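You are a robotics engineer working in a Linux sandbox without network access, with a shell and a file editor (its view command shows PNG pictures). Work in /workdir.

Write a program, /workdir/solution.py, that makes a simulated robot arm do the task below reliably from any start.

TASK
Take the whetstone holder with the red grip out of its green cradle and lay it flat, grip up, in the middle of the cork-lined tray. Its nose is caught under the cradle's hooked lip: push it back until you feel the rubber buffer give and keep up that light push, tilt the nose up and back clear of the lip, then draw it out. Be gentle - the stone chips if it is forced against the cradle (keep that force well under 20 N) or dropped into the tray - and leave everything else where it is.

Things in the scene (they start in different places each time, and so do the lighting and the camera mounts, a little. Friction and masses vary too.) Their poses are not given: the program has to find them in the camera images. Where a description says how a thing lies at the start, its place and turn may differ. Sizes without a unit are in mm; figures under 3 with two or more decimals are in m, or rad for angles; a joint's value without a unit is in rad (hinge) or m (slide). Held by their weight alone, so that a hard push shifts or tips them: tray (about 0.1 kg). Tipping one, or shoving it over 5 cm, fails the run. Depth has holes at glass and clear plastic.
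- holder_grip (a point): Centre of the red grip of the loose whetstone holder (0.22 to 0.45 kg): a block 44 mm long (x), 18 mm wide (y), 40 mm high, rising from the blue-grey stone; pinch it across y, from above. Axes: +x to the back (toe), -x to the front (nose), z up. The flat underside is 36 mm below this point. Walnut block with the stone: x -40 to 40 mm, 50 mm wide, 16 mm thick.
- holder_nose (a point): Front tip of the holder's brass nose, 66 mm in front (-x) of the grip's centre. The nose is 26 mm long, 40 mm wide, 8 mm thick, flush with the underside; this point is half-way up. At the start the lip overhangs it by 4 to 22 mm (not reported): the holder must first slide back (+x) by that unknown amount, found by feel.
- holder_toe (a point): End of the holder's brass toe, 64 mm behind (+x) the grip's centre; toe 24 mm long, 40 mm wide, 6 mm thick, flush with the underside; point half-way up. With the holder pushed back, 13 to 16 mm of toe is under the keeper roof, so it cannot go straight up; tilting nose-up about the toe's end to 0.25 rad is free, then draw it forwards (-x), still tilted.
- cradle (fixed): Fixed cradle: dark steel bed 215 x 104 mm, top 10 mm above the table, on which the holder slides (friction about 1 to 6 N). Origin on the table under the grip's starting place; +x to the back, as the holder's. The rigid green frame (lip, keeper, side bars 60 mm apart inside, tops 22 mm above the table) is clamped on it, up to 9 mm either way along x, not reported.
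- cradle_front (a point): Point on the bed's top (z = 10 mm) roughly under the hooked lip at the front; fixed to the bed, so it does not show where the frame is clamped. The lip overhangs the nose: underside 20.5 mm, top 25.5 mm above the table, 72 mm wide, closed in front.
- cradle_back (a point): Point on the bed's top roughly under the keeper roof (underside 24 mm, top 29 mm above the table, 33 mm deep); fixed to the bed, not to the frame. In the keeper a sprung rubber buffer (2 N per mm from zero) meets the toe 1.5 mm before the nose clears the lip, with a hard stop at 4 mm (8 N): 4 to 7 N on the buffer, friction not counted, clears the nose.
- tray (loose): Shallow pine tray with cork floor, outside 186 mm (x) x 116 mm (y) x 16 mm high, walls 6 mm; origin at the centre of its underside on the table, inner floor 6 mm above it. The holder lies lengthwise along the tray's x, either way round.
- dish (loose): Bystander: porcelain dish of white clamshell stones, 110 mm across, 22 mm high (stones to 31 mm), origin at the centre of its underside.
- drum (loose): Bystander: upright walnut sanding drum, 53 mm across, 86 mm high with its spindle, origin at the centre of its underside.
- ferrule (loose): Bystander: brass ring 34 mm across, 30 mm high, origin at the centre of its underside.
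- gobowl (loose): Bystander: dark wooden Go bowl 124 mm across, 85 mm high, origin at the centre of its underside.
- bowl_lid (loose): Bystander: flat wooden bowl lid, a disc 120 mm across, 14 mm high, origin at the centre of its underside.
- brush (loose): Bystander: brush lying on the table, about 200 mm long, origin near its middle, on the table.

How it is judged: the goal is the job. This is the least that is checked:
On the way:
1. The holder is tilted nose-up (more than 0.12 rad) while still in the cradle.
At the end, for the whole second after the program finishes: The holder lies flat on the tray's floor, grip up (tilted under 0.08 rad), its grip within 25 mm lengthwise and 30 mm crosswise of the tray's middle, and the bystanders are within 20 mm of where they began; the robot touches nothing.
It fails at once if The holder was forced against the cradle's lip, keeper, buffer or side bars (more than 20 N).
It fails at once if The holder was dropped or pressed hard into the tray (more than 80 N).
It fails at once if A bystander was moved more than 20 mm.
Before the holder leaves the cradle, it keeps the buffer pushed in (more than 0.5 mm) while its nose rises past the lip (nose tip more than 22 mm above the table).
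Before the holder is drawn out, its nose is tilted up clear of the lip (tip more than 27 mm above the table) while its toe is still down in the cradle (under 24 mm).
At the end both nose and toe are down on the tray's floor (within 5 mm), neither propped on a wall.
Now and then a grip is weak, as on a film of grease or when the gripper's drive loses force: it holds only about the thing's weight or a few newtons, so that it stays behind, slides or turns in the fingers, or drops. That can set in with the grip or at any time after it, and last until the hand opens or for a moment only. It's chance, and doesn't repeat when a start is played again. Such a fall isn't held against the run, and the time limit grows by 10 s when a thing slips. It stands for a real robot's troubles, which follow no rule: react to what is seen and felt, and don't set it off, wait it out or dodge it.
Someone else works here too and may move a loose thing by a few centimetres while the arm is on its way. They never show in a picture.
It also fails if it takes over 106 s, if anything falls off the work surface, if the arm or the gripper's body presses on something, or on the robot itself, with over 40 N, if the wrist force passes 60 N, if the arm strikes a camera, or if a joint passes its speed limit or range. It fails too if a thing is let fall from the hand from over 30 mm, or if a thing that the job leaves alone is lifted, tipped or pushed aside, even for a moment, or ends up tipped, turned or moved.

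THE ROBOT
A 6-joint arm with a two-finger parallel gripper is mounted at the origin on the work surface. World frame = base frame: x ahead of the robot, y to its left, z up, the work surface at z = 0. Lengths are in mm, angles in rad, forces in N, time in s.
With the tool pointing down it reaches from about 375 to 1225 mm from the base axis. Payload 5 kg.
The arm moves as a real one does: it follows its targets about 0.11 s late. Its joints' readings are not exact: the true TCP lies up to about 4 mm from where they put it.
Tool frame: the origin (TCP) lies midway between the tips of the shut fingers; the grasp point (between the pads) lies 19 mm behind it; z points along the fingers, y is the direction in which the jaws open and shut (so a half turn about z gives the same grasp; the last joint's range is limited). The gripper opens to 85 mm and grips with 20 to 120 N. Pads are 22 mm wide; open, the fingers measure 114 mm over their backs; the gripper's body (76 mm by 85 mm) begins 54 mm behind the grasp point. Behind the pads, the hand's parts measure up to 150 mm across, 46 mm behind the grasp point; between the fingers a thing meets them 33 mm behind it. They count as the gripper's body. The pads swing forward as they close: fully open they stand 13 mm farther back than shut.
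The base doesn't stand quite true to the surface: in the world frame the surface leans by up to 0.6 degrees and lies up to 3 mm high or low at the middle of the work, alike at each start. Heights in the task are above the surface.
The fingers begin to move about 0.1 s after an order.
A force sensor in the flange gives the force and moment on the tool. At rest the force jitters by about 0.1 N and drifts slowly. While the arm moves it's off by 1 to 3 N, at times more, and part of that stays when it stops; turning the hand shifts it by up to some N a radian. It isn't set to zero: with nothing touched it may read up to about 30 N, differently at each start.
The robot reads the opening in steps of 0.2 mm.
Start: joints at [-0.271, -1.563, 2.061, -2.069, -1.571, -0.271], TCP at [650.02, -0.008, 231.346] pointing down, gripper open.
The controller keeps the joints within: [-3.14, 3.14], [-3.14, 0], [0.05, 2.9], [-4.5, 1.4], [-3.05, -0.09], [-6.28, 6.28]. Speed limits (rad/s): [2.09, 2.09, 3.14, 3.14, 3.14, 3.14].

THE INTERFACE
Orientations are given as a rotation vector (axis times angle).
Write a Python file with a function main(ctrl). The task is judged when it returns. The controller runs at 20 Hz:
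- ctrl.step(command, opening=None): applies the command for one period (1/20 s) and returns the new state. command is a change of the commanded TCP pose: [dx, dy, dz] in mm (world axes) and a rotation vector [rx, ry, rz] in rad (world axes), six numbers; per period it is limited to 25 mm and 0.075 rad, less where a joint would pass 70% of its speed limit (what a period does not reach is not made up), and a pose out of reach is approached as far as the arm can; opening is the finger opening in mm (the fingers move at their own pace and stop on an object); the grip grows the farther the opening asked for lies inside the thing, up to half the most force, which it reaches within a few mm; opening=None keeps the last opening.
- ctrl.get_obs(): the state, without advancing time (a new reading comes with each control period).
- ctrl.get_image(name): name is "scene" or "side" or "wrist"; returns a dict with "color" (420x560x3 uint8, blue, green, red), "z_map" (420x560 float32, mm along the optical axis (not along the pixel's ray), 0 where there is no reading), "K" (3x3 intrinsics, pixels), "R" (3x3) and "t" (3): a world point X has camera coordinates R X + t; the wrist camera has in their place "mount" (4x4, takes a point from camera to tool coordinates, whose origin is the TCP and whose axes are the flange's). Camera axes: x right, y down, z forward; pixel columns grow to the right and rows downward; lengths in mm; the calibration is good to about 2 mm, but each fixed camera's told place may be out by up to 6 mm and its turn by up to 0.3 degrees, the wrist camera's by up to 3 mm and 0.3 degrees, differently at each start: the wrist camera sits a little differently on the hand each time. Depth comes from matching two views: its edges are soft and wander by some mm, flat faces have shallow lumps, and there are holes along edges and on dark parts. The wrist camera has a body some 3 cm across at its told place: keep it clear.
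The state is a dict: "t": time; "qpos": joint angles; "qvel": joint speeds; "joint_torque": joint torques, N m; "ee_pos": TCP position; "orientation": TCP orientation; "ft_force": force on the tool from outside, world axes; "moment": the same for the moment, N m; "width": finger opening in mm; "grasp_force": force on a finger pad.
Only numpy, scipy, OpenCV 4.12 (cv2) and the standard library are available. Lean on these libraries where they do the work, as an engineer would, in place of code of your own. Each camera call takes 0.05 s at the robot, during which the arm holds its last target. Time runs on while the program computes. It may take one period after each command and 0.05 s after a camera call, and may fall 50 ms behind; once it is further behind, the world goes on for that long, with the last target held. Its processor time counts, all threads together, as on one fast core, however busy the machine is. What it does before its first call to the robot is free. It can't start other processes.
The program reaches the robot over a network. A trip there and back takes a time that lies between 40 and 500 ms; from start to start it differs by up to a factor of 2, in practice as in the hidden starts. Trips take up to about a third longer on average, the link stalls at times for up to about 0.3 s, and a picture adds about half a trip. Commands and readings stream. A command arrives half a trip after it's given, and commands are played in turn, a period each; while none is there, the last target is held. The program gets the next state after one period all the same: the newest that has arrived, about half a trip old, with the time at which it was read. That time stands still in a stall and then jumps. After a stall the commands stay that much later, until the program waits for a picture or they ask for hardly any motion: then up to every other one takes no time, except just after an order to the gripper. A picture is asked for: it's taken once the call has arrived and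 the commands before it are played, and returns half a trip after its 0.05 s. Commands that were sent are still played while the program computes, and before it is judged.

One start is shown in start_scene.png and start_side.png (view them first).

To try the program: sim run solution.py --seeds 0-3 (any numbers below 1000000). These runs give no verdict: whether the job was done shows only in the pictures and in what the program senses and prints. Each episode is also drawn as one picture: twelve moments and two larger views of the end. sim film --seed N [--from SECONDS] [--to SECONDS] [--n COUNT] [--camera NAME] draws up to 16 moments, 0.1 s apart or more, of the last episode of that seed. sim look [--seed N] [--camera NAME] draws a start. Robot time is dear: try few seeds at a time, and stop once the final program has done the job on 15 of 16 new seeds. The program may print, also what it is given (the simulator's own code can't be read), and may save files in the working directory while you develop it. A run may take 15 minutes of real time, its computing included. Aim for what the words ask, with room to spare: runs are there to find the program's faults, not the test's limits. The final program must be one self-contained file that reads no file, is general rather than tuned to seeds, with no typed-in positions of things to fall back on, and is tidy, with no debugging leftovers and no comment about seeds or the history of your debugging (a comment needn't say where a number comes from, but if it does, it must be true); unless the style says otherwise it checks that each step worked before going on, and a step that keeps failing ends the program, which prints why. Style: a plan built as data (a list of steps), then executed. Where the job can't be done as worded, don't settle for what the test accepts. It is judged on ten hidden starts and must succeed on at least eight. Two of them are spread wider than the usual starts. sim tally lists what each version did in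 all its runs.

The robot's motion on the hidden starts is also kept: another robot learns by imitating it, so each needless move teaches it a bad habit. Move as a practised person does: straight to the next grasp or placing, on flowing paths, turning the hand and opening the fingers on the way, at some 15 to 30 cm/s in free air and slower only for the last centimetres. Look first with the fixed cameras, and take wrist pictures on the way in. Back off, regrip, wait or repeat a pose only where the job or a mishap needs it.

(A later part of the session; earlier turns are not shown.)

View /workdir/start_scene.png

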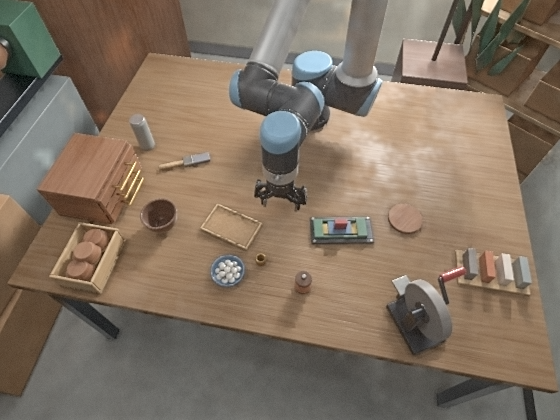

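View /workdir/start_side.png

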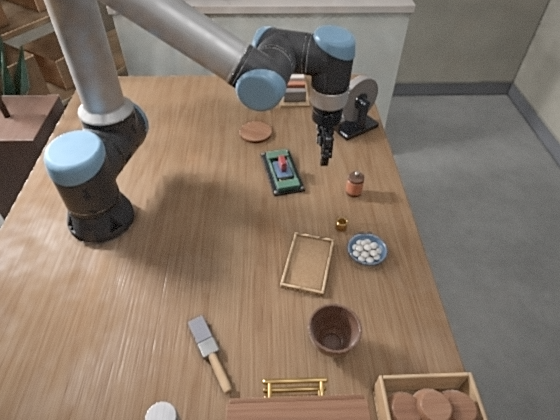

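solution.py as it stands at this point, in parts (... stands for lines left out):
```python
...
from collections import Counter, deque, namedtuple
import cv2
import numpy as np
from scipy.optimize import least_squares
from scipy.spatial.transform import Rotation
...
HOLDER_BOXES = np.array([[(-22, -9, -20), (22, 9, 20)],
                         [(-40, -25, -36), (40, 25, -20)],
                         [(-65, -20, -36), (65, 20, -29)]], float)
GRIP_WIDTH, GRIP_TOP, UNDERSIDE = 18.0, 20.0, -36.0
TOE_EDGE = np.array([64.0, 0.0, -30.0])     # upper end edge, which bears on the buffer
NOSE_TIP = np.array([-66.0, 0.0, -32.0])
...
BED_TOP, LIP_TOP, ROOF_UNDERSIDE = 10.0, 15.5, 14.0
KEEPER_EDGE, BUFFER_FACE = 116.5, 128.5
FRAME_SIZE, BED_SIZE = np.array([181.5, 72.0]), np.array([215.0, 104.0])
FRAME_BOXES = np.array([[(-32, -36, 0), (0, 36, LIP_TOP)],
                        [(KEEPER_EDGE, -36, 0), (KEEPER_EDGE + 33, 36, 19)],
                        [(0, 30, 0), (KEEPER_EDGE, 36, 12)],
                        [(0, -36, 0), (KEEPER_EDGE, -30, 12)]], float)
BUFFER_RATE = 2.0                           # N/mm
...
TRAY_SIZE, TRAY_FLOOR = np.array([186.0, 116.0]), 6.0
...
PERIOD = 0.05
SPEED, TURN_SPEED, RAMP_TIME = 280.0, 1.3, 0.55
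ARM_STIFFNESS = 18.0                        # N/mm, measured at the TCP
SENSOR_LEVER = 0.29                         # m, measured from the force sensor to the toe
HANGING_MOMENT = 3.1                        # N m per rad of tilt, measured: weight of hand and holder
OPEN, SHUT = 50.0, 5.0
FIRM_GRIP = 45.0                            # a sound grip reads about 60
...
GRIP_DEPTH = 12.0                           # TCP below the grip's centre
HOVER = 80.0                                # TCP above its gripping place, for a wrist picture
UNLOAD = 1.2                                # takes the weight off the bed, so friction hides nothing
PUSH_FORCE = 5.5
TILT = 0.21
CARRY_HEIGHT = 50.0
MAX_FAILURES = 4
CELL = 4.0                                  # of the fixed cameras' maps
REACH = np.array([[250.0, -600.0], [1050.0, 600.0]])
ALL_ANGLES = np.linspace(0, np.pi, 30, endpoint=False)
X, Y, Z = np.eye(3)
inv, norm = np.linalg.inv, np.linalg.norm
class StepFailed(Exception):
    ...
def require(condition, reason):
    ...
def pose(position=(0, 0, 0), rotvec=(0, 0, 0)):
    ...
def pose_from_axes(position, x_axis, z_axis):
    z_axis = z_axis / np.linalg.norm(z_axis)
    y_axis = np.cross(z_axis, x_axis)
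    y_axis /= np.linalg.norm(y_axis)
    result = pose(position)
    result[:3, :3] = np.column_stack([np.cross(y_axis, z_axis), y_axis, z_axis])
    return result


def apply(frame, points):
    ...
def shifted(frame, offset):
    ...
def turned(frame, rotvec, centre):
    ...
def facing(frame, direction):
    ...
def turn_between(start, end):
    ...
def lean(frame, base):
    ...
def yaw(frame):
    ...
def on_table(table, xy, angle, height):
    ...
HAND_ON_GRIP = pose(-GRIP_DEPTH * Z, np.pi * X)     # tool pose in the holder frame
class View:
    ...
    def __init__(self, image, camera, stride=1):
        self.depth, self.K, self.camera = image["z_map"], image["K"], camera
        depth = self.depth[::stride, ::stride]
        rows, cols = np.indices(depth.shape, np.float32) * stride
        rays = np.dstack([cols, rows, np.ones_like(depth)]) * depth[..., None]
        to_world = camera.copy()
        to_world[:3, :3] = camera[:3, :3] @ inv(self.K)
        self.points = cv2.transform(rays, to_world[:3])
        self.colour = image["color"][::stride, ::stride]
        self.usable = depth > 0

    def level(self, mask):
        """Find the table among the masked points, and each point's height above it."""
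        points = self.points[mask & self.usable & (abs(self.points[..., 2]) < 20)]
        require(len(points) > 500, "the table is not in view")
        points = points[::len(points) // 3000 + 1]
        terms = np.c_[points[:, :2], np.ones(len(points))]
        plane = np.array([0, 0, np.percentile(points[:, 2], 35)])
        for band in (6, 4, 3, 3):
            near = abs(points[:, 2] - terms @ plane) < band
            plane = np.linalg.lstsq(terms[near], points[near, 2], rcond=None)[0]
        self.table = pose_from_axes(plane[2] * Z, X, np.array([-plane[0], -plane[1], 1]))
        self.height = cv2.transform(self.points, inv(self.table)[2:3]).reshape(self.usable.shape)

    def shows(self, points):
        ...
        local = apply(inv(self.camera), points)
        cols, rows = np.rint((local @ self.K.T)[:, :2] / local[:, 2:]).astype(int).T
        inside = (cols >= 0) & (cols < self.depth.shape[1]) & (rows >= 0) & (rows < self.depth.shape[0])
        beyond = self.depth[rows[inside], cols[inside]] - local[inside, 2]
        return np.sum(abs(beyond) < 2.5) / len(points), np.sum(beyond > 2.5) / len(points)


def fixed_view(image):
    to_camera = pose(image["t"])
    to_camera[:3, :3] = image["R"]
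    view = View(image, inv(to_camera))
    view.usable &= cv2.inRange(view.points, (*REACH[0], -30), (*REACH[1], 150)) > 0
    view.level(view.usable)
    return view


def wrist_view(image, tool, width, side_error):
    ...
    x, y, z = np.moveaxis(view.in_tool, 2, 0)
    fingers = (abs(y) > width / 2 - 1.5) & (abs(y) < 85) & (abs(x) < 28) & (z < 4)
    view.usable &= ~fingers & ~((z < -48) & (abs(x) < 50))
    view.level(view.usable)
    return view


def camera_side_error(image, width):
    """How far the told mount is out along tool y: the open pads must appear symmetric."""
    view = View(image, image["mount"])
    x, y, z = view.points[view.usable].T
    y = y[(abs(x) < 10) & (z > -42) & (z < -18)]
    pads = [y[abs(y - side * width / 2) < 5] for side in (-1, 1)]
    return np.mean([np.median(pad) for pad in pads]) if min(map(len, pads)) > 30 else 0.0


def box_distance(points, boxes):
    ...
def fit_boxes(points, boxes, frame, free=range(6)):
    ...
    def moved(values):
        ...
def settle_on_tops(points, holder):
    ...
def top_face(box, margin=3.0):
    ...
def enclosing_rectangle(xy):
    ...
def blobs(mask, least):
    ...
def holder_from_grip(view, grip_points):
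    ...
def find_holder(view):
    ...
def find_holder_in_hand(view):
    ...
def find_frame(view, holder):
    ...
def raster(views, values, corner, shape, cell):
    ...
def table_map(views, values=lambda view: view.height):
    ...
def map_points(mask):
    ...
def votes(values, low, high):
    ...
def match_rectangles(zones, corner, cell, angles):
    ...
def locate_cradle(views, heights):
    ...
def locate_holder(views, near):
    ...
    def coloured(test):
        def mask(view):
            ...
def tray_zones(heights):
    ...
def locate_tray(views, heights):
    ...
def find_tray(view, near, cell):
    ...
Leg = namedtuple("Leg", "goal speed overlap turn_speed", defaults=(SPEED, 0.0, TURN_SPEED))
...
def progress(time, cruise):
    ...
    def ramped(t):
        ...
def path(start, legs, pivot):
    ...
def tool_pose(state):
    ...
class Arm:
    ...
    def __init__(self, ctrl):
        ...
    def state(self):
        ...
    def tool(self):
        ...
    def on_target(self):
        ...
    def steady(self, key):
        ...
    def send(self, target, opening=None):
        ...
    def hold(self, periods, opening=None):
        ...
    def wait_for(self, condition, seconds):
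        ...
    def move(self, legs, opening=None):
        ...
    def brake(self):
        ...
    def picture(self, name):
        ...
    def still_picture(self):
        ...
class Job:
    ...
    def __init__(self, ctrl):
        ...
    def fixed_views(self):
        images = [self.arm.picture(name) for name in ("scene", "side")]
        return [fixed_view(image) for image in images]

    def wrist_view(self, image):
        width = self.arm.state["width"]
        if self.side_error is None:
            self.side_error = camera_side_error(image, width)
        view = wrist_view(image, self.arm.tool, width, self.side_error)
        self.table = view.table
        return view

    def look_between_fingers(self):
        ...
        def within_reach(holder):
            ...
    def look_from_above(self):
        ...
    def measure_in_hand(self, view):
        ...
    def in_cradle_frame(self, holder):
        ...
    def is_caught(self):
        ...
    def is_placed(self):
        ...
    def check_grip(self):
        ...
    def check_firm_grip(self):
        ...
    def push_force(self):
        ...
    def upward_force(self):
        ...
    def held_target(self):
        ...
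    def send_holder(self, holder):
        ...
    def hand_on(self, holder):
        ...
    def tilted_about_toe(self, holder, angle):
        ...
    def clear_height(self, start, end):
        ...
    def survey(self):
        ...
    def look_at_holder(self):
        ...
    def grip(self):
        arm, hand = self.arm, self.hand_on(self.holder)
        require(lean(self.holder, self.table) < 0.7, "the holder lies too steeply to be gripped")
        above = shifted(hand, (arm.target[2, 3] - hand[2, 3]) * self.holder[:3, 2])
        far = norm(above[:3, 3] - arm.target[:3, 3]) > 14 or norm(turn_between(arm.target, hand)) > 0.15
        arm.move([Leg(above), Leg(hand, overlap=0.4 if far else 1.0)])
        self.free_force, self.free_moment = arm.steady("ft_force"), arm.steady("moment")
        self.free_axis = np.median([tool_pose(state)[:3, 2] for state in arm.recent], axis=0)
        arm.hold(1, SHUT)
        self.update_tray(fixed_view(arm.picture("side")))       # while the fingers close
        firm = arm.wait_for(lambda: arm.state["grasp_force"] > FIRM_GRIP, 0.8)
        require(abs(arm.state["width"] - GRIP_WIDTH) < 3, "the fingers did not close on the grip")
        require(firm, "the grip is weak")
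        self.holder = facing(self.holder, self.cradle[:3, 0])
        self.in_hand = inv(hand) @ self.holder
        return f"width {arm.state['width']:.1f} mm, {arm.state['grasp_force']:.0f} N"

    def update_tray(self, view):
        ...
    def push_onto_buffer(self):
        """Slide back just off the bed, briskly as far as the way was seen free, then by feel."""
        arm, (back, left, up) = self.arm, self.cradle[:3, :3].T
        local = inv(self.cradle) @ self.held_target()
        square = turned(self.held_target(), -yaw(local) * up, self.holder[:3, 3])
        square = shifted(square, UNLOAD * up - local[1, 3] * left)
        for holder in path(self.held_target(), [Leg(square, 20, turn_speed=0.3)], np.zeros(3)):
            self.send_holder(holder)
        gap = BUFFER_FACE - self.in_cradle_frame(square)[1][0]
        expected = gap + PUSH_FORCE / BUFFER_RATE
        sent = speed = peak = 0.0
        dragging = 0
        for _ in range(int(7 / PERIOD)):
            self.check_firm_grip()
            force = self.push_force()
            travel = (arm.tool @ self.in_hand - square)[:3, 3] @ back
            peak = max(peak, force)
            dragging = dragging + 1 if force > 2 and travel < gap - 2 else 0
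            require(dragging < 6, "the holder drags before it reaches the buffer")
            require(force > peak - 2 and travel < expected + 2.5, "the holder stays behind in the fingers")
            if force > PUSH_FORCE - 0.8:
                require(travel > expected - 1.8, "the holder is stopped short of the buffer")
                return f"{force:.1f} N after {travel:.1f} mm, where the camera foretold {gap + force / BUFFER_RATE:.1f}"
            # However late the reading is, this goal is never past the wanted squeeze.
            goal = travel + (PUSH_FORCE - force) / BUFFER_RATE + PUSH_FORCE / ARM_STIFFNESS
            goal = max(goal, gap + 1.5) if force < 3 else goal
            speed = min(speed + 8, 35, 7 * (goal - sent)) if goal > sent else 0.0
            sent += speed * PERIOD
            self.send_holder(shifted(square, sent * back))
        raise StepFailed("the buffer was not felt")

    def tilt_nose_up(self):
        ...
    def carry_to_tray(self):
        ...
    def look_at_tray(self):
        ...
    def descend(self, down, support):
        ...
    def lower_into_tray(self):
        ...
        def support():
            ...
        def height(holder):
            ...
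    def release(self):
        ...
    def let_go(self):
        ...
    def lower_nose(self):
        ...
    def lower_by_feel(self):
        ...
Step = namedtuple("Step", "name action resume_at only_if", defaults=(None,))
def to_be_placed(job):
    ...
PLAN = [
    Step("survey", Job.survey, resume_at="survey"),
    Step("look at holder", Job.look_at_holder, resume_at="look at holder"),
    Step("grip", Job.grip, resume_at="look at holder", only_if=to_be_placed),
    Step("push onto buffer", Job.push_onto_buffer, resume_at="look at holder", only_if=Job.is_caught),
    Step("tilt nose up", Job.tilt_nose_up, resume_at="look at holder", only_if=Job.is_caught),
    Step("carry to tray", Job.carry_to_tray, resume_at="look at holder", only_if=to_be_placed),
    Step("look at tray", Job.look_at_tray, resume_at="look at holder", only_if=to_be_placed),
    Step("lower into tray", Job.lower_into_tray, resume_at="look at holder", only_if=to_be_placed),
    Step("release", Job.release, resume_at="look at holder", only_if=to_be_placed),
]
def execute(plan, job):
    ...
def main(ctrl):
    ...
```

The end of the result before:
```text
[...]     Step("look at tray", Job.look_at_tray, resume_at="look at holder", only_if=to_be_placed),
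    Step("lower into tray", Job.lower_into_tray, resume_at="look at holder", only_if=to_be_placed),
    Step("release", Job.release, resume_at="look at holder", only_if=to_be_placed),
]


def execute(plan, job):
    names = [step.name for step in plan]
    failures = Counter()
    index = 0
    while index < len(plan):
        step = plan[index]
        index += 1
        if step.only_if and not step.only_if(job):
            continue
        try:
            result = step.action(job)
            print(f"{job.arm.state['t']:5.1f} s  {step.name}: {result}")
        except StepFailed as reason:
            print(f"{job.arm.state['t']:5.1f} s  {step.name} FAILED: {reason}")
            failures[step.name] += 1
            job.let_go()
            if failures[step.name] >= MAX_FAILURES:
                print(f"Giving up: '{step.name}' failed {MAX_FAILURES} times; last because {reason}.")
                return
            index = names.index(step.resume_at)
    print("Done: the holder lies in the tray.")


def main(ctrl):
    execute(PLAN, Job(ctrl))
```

```bash
cd /workdir; python3 - <<'E'
s=open('solution.py').read()
def rep(a,b):
    global s
    assert s.count(a)==1,a
    s=s.replace(a,b)
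rep('''    def level(self, mask):
        """Find the table among the masked points, and each point's height above it."""
        points = self.points[mask & self.usable &''','''    def level(self):
        """Find the table among the usable points, and each point's height above it."""
        points = self.points[self.usable &''')
rep("        self.usable = depth > 0\n","        self.usable = depth > 0\n        self.table = self.height = None\n")
a=s.index("def fixed_view(image)");b=s.index("def camera_side_error")
s=s[:a]+'''class FixedView(View):
    """A fixed camera's picture of what lies on the table within reach."""

    def __init__(self, image):
        to_camera = pose(image["t"])
        to_camera[:3, :3] = image["R"]
        super().__init__(image, inv(to_camera))
        self.usable &= cv2.inRange(self.points, (*REACH[0], -30), (*REACH[1], 150)) > 0
        self.level()


class WristView(View):
    """A wrist picture, with the hand's own points left out."""

    def __init__(self, image, tool, width, side_error):
        super().__init__(image, tool @ pose(-side_error * Y) @ image["mount"], stride=2)
        self.tool, self.in_tool = tool, cv2.transform(self.points, inv(tool)[:3])
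        x, y, z = np.moveaxis(self.in_tool, 2, 0)
        fingers = (abs(y) > width / 2 - 1.5) & (abs(y) < 85) & (abs(x) < 28) & (z < 4)
        body = (z < -48) & (abs(x) < 50)
        self.usable &= ~fingers & ~body
        self.level()


'''+s[b:]
rep("[fixed_view(image) for","[FixedView(image) for");rep("fixed_view(arm.picture","FixedView(arm.picture");rep("view = wrist_view(image, self.arm.tool","view = WristView(image, self.arm.tool")
s=s.replace("np.linalg.norm(z_axis)","norm(z_axis)").replace("np.linalg.norm(y_axis)","norm(y_axis)")
rep('''                return f"{force:.1f} N after {travel:.1f} mm, where the camera foretold {gap + force / BUFFER_RATE:.1f}"''','''                return f"{force:.1f} N after {travel:.1f} mm; the gap was seen as {gap:.1f} mm"''')
open('solution.py','w').write(s)
E
sed -n 345,690p solution.py; sim run solution.py --seeds 100-107
```

```text
    outside = [zone[0] for zone in zones[1:]] + [0]
    layers = [(np.float32(inner - outer), tuple(np.int32(np.divide(size, 2 * cell)) * 2 + 1))
              for (inner, size), outer in zip(zones, outside)]
    shape = np.array(zones[0][0].shape[::-1])
    side, middle = int(norm(shape)), (shape - 1) / 2
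    best = (-np.inf, None, None)
    for angle in angles:
        warp = cv2.getRotationMatrix2D(tuple(middle), np.degrees(angle), 1)
        warp[:, 2] += (side - 1) / 2 - middle
        score = sum(cv2.boxFilter(cv2.warpAffine(layer, warp, (side, side), flags=cv2.INTER_NEAREST),
                                  -1, size, normalize=False, borderType=cv2.BORDER_CONSTANT)
                    for layer, size in layers)
        _, peak, _, place = cv2.minMaxLoc(score)
        if peak > best[0]:
            best = (peak, corner + (cv2.invertAffineTransform(warp) @ [*place, 1] + 0.5) * cell, angle)
    return best[0] * cell ** 2 / np.prod(zones[-2][1]), best[1], best[2]


def locate_cradle(views, heights):
    """Rough pose of the middle of the green frame on its bed, either way round."""
    green = table_map(views, lambda view: view.colour[..., 1] > view.colour[..., 2])
    zones = [(votes(heights, 14, 75) + 0.5 * votes(green, 0.3, 2), FRAME_SIZE),
             (votes(heights, 5, 22), BED_SIZE),
             (votes(heights, -10, 6) - 1, BED_SIZE + 30)]
    score, centre, angle = match_rectangles(zones, REACH[0], CELL, ALL_ANGLES)
    require(score > 0.35, "the cradle is not in sight")
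    return on_table(views[0].table, centre, angle, BED_TOP)


def locate_holder(views, near):
    """Rough place of the nearest red grip on a blue-grey stone; `near` itself if none is seen."""
    def coloured(test):
        def mask(view):
            return test(*cv2.split(np.float32(view.colour))) & (view.height > 5) & (view.height < 95)
        return table_map(views, mask) > 0.3

    red = coloured(lambda b, g, r: (r > 1.3 * g) & (b > 0.88 * g))
    blue = coloured(lambda b, g, r: (b > 1.1 * r) & (b > g))
    red &= cv2.dilate(np.uint8(blue), np.ones((11, 11))) > 0
    places = [map_points(blob).mean(axis=0) for blob in blobs(cv2.dilate(np.uint8(red), np.ones((3, 3))), 30)]
    return min(places, key=lambda place: norm(place - near), default=near)


def tray_zones(heights):
    """A low floor within a rim, with nothing standing round it."""
    return [(0.5 * votes(heights, 3, 9.5), TRAY_SIZE - 14),
            (2.0 * votes(heights, 9, 20), TRAY_SIZE + 2),
            (np.minimum(votes(heights, -10, 4.5), 0), TRAY_SIZE + 26)]


def locate_tray(views, heights):
    """The tray's pose anywhere on the table."""
    score, centre, angle = match_rectangles(tray_zones(heights), REACH[0], CELL, ALL_ANGLES)
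    require(score > 0.08, "the tray is not in sight")
    return on_table(views[0].table, centre, angle, TRAY_FLOOR)


def find_tray(view, near, cell):
    """The tray's pose within some centimetres of where it was, or None."""
    corner, cells = near[:2, 3] - 180, int(360 / cell)
    zones = tray_zones(raster([view], lambda each: each.height, corner, (cells, cells), cell))
    angle = yaw(near)
    for spread, count in ((0.6, 13), (0.06, 7)):
        score, centre, angle = match_rectangles(zones, corner, cell, angle + np.linspace(-spread, spread, count))
    return on_table(view.table, centre, angle, TRAY_FLOOR) if score > 0.08 else None


# ---------------------------------------------------------------- motion

Leg = namedtuple("Leg", "goal speed overlap turn_speed", defaults=(SPEED, 0.0, TURN_SPEED))
Leg.__doc__ = "A move to a pose; it starts while `overlap` of the leg before is still to go."


def progress(time, cruise):
    """Share of a move done after a time, with cosine ramps. It takes `cruise` at full speed."""
    ramp = min(RAMP_TIME, np.sqrt(cruise * RAMP_TIME))
    body = max(cruise, ramp)

    def ramped(t):
        rising = np.clip(t, 0, ramp)
        return rising / 2 - ramp / (2 * np.pi) * np.sin(np.pi * rising / ramp) + max(t - ramp, 0)

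    return (ramped(time) - ramped(time - body)) / body


def path(start, legs, pivot):
    """Poses, one per period, along overlapping legs. Turns are about the local point `pivot`."""
    parts, before, begin, duration, end = [], start, 0.0, 0.0, 0.0
    for leg in legs:
        shift, turn = apply(leg.goal, pivot) - apply(before, pivot), turn_between(before, leg.goal)
        cruise = max(norm(shift) / leg.speed, norm(turn) / leg.turn_speed, 0.02)
        begin += duration * (1 - leg.overlap)
        duration = cruise + RAMP_TIME if cruise > RAMP_TIME else 2 * np.sqrt(cruise * RAMP_TIME)
        parts.append((begin, cruise, shift, turn))
        before, end = leg.goal, max(end, begin + duration)
    for time in np.arange(1, np.ceil(end / PERIOD) + 1) * PERIOD:
        frame = start
        for begin, cruise, shift, turn in parts:
            share = progress(time - begin, cruise)
            frame = shifted(turned(frame, share * turn, apply(frame, pivot)), share * shift)
        yield frame


def tool_pose(state):
    return pose(state["ee_pos"], state["orientation"])


class Arm:
    """Streams tool poses to the controller and keeps the latest readings."""

    def __init__(self, ctrl):
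        self.ctrl = ctrl
        self.recent = deque([ctrl.get_obs()], maxlen=5)
        self.target = self.tool
        self.last_command = np.zeros(6)

    @property
    def state(self):
        return self.recent[-1]

    @property
    def tool(self):
        return tool_pose(self.state)

    def on_target(self):
        return norm((self.tool - self.target)[:3, 3]) < 1.0 and norm(turn_between(self.tool, self.target)) < 0.006

    def steady(self, key):
        return np.median([state[key] for state in self.recent], axis=0)

    def send(self, target, opening=None):
        self.last_command = np.r_[target[:3, 3] - self.target[:3, 3], turn_between(self.target, target)]
        self.recent.append(self.ctrl.step(self.last_command, opening))
        self.target = target

    def hold(self, periods, opening=None):
        for _ in range(periods):
            self.send(self.target, opening)

    def wait_for(self, condition, seconds):
        for _ in range(int(seconds / PERIOD)):
            if condition():
                break
            self.hold(1)
        return condition()

    def move(self, legs, opening=None):
        for target in path(self.target, legs, np.zeros(3)):
            self.send(target, opening)

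    def brake(self):
        command = self.last_command
        for share in (0.75, 0.5, 0.25):
            frame = turned(self.target, share * command[3:], self.target[:3, 3])
            self.send(shifted(frame, share * command[:3]))

    def picture(self, name):
        image = self.ctrl.get_image(name)
        self.recent.append(self.ctrl.get_obs())
        return image

    def still_picture(self):
        """A wrist picture taken once the arm has caught up, so that its pose is known."""
        self.hold(3)
        image = self.picture("wrist")
        if not self.on_target():
            if not self.wait_for(self.on_target, 0.8):
                self.target = self.tool     # the controller has cut some command short
            image = self.picture("wrist")
        return image


# ---------------------------------------------------------------- the job

class Job:
    """What is known about the scene, and the steps that act on it."""

    def __init__(self, ctrl):
        self.arm = Arm(ctrl)
        self.heights = None         # map of the table from the fixed cameras
        self.table = self.tray = self.cradle = self.holder = None
        self.in_hand = None         # the holder's pose in the tool frame while it is gripped
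        self.side_error = None
        self.free_force = self.free_moment = self.free_axis = None      # of the empty hand
        self.lost = False           # the holder has fallen, or was not where it was thought to be

    # -- looking

    def fixed_views(self):
        images = [self.arm.picture(name) for name in ("scene", "side")]
        return [FixedView(image) for image in images]

    def wrist_view(self, image):
        width = self.arm.state["width"]
        if self.side_error is None:
            self.side_error = camera_side_error(image, width)
        view = WristView(image, self.arm.tool, width, self.side_error)
        self.table = view.table
        return view

    def look_between_fingers(self):
        """Find a holder that was let go but still stands between the fingers. Returns the view, or None."""
        def within_reach(holder):
            x, y, z = apply(inv(self.arm.target), holder[:3, 3])
            return abs(x) < 20 and abs(y) < 8 and abs(z + GRIP_DEPTH) < 20 and abs(holder[:3, 1] @ across) > 0.99

        across = self.arm.target[:3, 1]
        if self.lost or not within_reach(self.holder):
            return None
        view = self.wrist_view(self.arm.still_picture())
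        seen = find_holder(view)
        if seen is None or not within_reach(seen):
            return None
        self.holder = seen
        return view

    def look_from_above(self):
        """Move over the holder and find it in a wrist picture. Returns the view."""
        arm = self.arm
        if self.lost:
            self.holder[:2, 3] = locate_holder(self.fixed_views(), self.holder[:2, 3])
        for _ in range(3):
            # The camera leads the way to the tray; later the hand keeps the turn it has.
            ahead = self.holder[:3, 0] if self.cradle is None else arm.target[:3, 0]
            ahead = facing(self.holder, ahead)[:3, 0]
            place = on_table(self.table, self.holder[:2, 3], 0, BED_TOP - UNDERSIDE + HOVER)[:3, 3]
            hover = pose_from_axes(place, ahead, Z) @ HAND_ON_GRIP
            rise = hover[2, 3] - arm.target[2, 3]
            legs = [Leg(shifted(arm.target, rise * Z))] if rise > 20 else []
            arm.move(legs + [Leg(hover, overlap=0.45)], OPEN)
            view = self.wrist_view(arm.still_picture())
            seen = find_holder(view)
            self.lost = seen is None
            if self.lost:
                self.holder = shifted(self.holder, -80 * hover[:3, 0])      # the camera's blind side
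                raise StepFailed("no upright holder is seen under the hand")
            self.holder = seen
            if norm(seen[:2, 3] - hover[:2, 3]) < 45:
                break
        return view

    def measure_in_hand(self, view):
        """Update where the holder sits in the fingers; return how far it has slid and turned."""
        before, seen = self.in_hand, find_holder_in_hand(view)
        require(seen is not None, "the holder is not seen in the fingers")
        self.in_hand = facing(seen, before[:3, 0])
        self.holder = view.tool @ self.in_hand
        return norm((self.in_hand - before)[:3, 3]), norm(turn_between(before, self.in_hand))

    def in_cradle_frame(self, holder):
        """Nose tip, toe edge and nose-up tilt in the cradle's frame."""
        local = facing(inv(self.cradle) @ holder, X)
        return apply(local, NOSE_TIP), apply(local, TOE_EDGE), -np.arcsin(local[2, 0])

    def is_caught(self):
        """Whether the holder lies in the cradle under the lip or the keeper."""
        nose, toe, _ = self.in_cradle_frame(self.holder)
        in_well = max(abs(nose[1]), abs(toe[1])) < 20 and 90 < toe[0] < BUFFER_FACE + 8
        return in_well and toe[2] < ROOF_UNDERSIDE and (toe[0] > KEEPER_EDGE - 3 or nose[2] < LIP_TOP)

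    def is_placed(self):
        x, y, z = apply(inv(self.tray) @ self.holder, UNDERSIDE * Z)
        along = abs(self.holder[:3, 0] @ self.tray[:3, 0]) > np.cos(0.2)
        return along and abs(x) < 15 and abs(y) < 18 and abs(z) < 3 and lean(self.holder, self.tray) < 0.04

    # -- feeling

    def check_grip(self):
        state = self.arm.state
        if state["width"] < GRIP_WIDTH - 4:
            self.holder, self.in_hand, self.lost = self.arm.tool @ self.in_hand, None, True
            raise StepFailed("the holder has slipped out of the fingers")

    def check_firm_grip(self):
        self.check_grip()
        require(self.arm.state["grasp_force"] > FIRM_GRIP, "the grip has gone weak")

    def push_force(self):
        """Force against the toe, from the wrist moment, which is far steadier than the force."""
        moment = (self.arm.state["moment"] - self.free_moment) @ self.cradle[:3, 1]
        tilt = (self.free_axis - self.arm.tool[:3, 2]) @ self.cradle[:3, 0]
        return (moment + HANGING_MOMENT * tilt) / SENSOR_LEVER

    def upward_force(self):
        return self.arm.state["ft_force"][2] - self.free_force[2]

    # -- moving

    def held_target(self):
        return self.arm.target @ self.in_hand

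    def send_holder(self, holder):
        self.arm.send(holder @ inv(self.in_hand))

    def hand_on(self, holder):
        """The gripping pose that needs the lesser turn of the hand."""
        return facing(holder, self.arm.target[:3, 0]) @ HAND_ON_GRIP

    def tilted_about_toe(self, holder, angle):
        return turned(holder, angle * self.cradle[:3, 1], apply(holder, TOE_EDGE))

    def clear_height(self, start, end):
        """Height at which the holder passes over whatever stands between two poses."""
        tall = cv2.medianBlur(np.nan_to_num(self.heights), 3)
        standing = tall > CARRY_HEIGHT - 20
        places, tops = map_points(standing), tall[standing]
        local = apply(inv(self.cradle), np.c_[places, tops])
        others = (abs(local[:, 0] - KEEPER_EDGE / 2) > BED_SIZE[0] / 2) | (abs(local[:, 1]) > BED_SIZE[1] / 2)
        way = end[:2, 3] - start[:2, 3]
        along = np.clip((places - start[:2, 3]) @ way / max(way @ way, 1), 0, 1)
        near = norm(places - start[:2, 3] - along[:, None] * way, axis=1) < 85
        return max(CARRY_HEIGHT, tops[near & others].max(initial=0) + 20)

    # -- the steps

    def survey(self):
        views = self.fixed_views()
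        self.heights = table_map(views)
        self.table = views[0].table
        self.tray = locate_tray(views, self.heights)
        self.holder = locate_cradle(views, self.heights) @ pose(-UNDERSIDE * Z)
        self.holder = facing(self.holder, self.tray[:3, 3] - self.holder[:3, 3])
        return f"cradle near {np.round(self.holder[:2, 3])}, tray near {np.round(self.tray[:2, 3])}"

    def look_at_holder(self):
        view = self.look_between_fingers() or self.look_from_above()
        seen = self.holder
        if self.cradle is None:
            self.cradle = find_frame(view, seen)
            require(self.cradle is not None, "the cradle's lip and keeper are not seen")
        else:
            tray = find_tray(view, self.tray, 2.5)
            self.tray = self.tray if tray is None else tray
        nose, _, tilt = self.in_cradle_frame(seen)
        if self.is_caught():
            return f"in the cradle, nose {-nose[0]:.1f} mm past the lip's edge, tilt {tilt:.3f}"
        return f"free at {np.round(seen[:3, 3])}, leaning {lean(seen, self.table):.3f}"

    def grip(self):
        arm, hand = self.arm, self.hand_on(self.holder)
        require(lean(self.holder, self.table) < 0.7, "the holder lies too steeply to be gripped")
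        above = shifted(hand, (arm.target[2, 3] - hand[2, 3]) * self.holder[:3, 2])
        far = norm(above[:3, 3] - arm.target[:3, 3]) > 14 or norm(turn_between(arm.target, hand)) > 0.15
        arm.move([Leg(above), Leg(hand, overlap=0.4 if far else 1.0)])
        self.free_force, self.free_moment = arm.steady("ft_force"), arm.steady("moment")
        self.free_axis = np.median([tool_pose(state)[:3, 2] for state in arm.recent], axis=0)
seed 100: ran (17.77 s, 0.19 s of it while the program computed)
  peaks (forces smoothed over 0.04 s; joint_speed as a share of its limit): {'wrist_N': 6.83, 'joint_speed': 0.47}
  printed:
      0.5 s  survey: cradle near [597. 179.], tray near [ 453. -163.]
      3.1 s  look at holder: in the cradle, nose 16.9 mm past the lip's edge, tilt -0.000
      4.5 s  grip: width 17.1 mm, 59 N
      5.0 s  push onto buffer FAILED: the grip has gone weak
      6.2 s  look at holder: in the cradle, nose 17.1 mm past the lip's edge, tilt 0.000
      7.0 s  grip: width 17.1 mm, 60 N
      8.7 s  push onto buffer: 4.8 N after 17.6 mm; the gap was seen as 15.6 mm
     10.4 s  tilt nose up: tilt 0.211, nose 42.9 and toe 17.6 mm high, push 4.8 to 5.3 N, slip 0.1 mm and 0.001 rad
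     13.3 s  carry to tray: at 50 mm
     13.7 s  look at tray: 8 mm from where expected; slip 0.1 mm and 0.004 rad
     15.0 s  lower into tray: floor felt with 5.7 N, +0.1 mm from where it was seen
     16.4 s  release: (-2.6, 0.5) mm off the middle, 0.1 mm off the floor, leaning 0.001
    Done: the holder lies in the tray.
seed 101: ran (16.23 s, 0.21 s of it while the program computed)
  peaks (forces smoothed over 0.04 s; joint_speed as a share of its limit): {'wrist_N': 8.71, 'joint_speed': 0.44}
  printed:
      0.6 s  survey: cradle near [477. 175.], tray near [ 523. -306.]
      2.8 s  look at holder: in the cradle, nose 22.1 mm past the lip's edge, tilt 0.002
      4.5 s  grip: width 17.1 mm, 56 N
      6.5 s  push onto buffer: 4.9 N after 22.8 mm; the gap was seen as 20.6 mm
      8.3 s  tilt nose up: tilt 0.211, nose 42.5 and toe 17.2 mm high, push 4.2 to 5.4 N, slip 0.5 mm and 0.001 rad
     11.4 s  carry to tray: at 50 mm
     12.1 s  look at tray: 3 mm from where expected; slip 0.0 mm and 0.005 rad
     13.4 s  lower into tray: floor felt with 4.3 N, +0.1 mm from where it was seen
     14.8 s  release: (-0.2, 0.7) mm off the middle, -0.1 mm off the floor, leaning 0.002
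    Done: the holder lies in the tray.
seed 102: ran (16.08 s, 0.19 s of it while the program computed)
  peaks (forces smoothed over 0.04 s; joint_speed as a share of its limit): {'wrist_N': 7.25, 'joint_speed': 0.48}; upsets: ['tray was moved 26 mm at 10.4 s']
  printed:
      0.5 s  survey: cradle near [451. 177.], tray near [ 647. -205.]
      2.6 s  look at holder: in the cradle, nose 22.7 mm past the lip's edge, tilt -0.001
      4.3 s  grip: width 17.3 mm, 60 N
      6.4 s  push onto buffer: 4.9 N after 23.3 mm; the gap was seen as 21.3 mm
      8.3 s  tilt nose up: tilt 0.225, nose 43.5 and toe 16.5 mm high, push 4.9 to 5.7 N, slip 0.6 mm and 0.015 rad
     11.2 s  carry to tray: at 50 mm
     11.7 s  look at tray: 26 mm from where expected; slip 0.2 mm and 0.002 rad
     13.4 s  lower into tray: floor felt with 3.5 N, -0.1 mm from where it was seen
     14.7 s  release: (-0.3, 3.1) mm off the middle, -0.0 mm off the floor, leaning 0.002
    Done: the holder lies in the tray.
seed 103: ran (15.32 s, 0.19 s of it while the program computed)
  peaks (forces smoothed over 0.04 s; joint_speed as a share of its limit): {'wrist_N': 12.58, 'joint_speed': 0.41}; upsets: ['tray was moved 18 mm at 2.0 s']
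  printed:
      0.5 s  survey: cradle near [632.   9.], tray near [ 476. -116.]
      2.8 s  look at holder: in the cradle, nose 17.3 mm past the lip's edge, tilt 0.001
      4.5 s  grip: width 17.1 mm, 59 N
      6.3 s  push onto buffer: 5.0 N after 17.7 mm; the gap was seen as 15.8 mm
      8.0 s  tilt nose up: tilt 0.214, nose 42.7 and toe 17.0 mm high, push 5.0 to 5.5 N, slip 0.4 mm and 0.004 rad
     10.2 s  carry to tray: at 50 mm
     10.6 s  look at tray: 18 mm from where expected; slip 0.1 mm and 0.007 rad
     12.5 s  lower into tray: floor felt with 5.3 N, -0.2 mm from where it was seen
     13.9 s  release: (-3.0, 0.1) mm off the middle, -0.0 mm off the floor, leaning 0.002
    Done: the holder lies in the tray.
seed 104: ran (15.61 s, 0.17 s of it while the program computed)
  peaks (forces smoothed over 0.04 s; joint_speed as a share of its limit): {'wrist_N': 7.16, 'joint_speed': 0.46}
  printed:
      0.5 s  survey: cradle near [556. 124.], tray near [ 620. -156.]
      3.0 s  look at holder: in the cradle, nose 16.1 mm past the lip's edge, tilt -0.001
      4.5 s  grip: width 17.1 mm, 59 N
      6.3 s  push onto buffer: 4.8 N after 16.6 mm; the gap was seen as 14.6 mm
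      8.1 s  tilt nose up: tilt 0.215, nose 42.6 and toe 16.9 mm high, push 4.6 to 5.4 N, slip 0.6 mm and 0.005 rad
     10.6 s  carry to tray: at 50 mm
     11.1 s  look at tray: 12 mm from where expected; slip 0.1 mm and 0.002 rad
     12.8 s  lower into tray: floor felt with 3.9 N, -0.3 mm from where it was seen
     14.2 s  release: (-0.5, 0.4) mm off the middle, -0.0 mm off the floor, leaning 0.001
    Done: the holder lies in the tray.
seed 105: ran (15.61 s, 0.17 s of it while the program computed)
  peaks (forces smoothed over 0.04 s; joint_speed as a share of its limit): {'wrist_N': 6.03, 'joint_speed': 0.45}; upsets: ['tray was moved 29 mm at 10.0 s']
  printed:
      0.5 s  survey: cradle near [630.  92.], tray near [ 496. -262.]
      2.8 s  look at holder: in the cradle, nose 15.9 mm past the lip's edge, tilt 0.001
      4.3 s  grip: width 17.1 mm, 59 N
      6.1 s  push onto buffer: 4.8 N after 16.2 mm; the gap was seen as 14.4 mm
      7.9 s  tilt nose up: tilt 0.209, nose 42.3 and toe 17.3 mm high, push 4.8 to 5.3 N, slip 0.4 mm and 0.001 rad
     10.7 s  carry to tray: at 50 mm
     11.1 s  look at tray: 26 mm from where expected; slip 0.1 mm and 0.004 rad
     12.8 s  lower into tray: floor felt with 5.4 N, -0.0 mm from where it was seen
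     14.2 s  release: (-2.7, 0.2) mm off the middle, 0.1 mm off the floor, leaning 0.001
    Done: the holder lies in the tray.
seed 106: ran (15.19 s, 0.16 s of it while the program computed)
  peaks (forces smoothed over 0.04 s; joint_speed as a share of its limit): {'wrist_N': 7.45, 'joint_speed': 0.49}
  printed:
      0.6 s  survey: cradle near [537. 191.], tray near [ 511. -266.]
      2.7 s  look at holder: in the cradle, nose 10.2 mm past the lip's edge, tilt 0.001
      4.3 s  grip: width 17.1 mm, 59 N
      6.0 s  push onto buffer: 4.8 N after 10.8 mm; the gap was seen as 8.7 mm
      7.7 s  tilt nose up: tilt 0.212, nose 42.7 and toe 17.3 mm high, push 4.8 to 5.4 N, slip 0.3 mm and 0.002 rad
     10.7 s  carry to tray: at 50 mm
     11.2 s  look at tray: 10 mm from where expected; slip 0.1 mm and 0.003 rad
     12.4 s  lower into tray: floor felt with 3.5 N, -0.0 mm from where it was seen
     13.8 s  release: (-0.4, -0.5) mm off the middle, 0.1 mm off the floor, leaning 0.001
    Done: the holder lies in the tray.
seed 107: ran (14.9 s, 0.25 s of it while the program computed)
  peaks (forces smoothed over 0.04 s; joint_speed as a share of its limit): {'wrist_N': 9.16, 'joint_speed': 0.54}
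  printed:
      0.4 s  survey: cradle near [494. 239.], tray near [ 574. -211.]
      2.6 s  look at holder: in the cradle, nose 7.4 mm past the lip's edge, tilt 0.001
      4.2 s  grip: width 17.1 mm, 59 N
      5.6 s  push onto buffer: 4.8 N after 8.2 mm; the gap was seen as 5.9 mm
      7.2 s  tilt nose up: tilt 0.211, nose 42.3 and toe 17.1 mm high, push 4.8 to 5.4 N, slip 0.5 mm and 0.001 rad
     10.3 s  carry to tray: at 50 mm
     10.7 s  look at tray: 9 mm from where expected; slip 0.2 mm and 0.002 rad
     12.1 s  lower into tray: floor felt with 4.7 N, -0.3 mm from where it was seen
     13.5 s  release: (-0.8, -0.3) mm off the middle, 0.0 mm off the floor, leaning 0.003
    Done: the holder lies in the tray.
seed 100 drawn, picture: /workdir/pics/film_37_100.png
seed 101 drawn, picture: /workdir/pics/film_37_101.png
seed 102 drawn, picture: /workdir/pics/film_37_102.png
seed 103 drawn, picture: /workdir/pics/film_37_103.png
seed 104 drawn, picture: /workdir/pics/film_37_104.png
seed 105 drawn, picture: /workdir/pics/film_37_105.png
seed 106 drawn, picture: /workdir/pics/film_37_106.png
seed 107 drawn, picture: /workdir/pics/film_37_107.png
8 run
```

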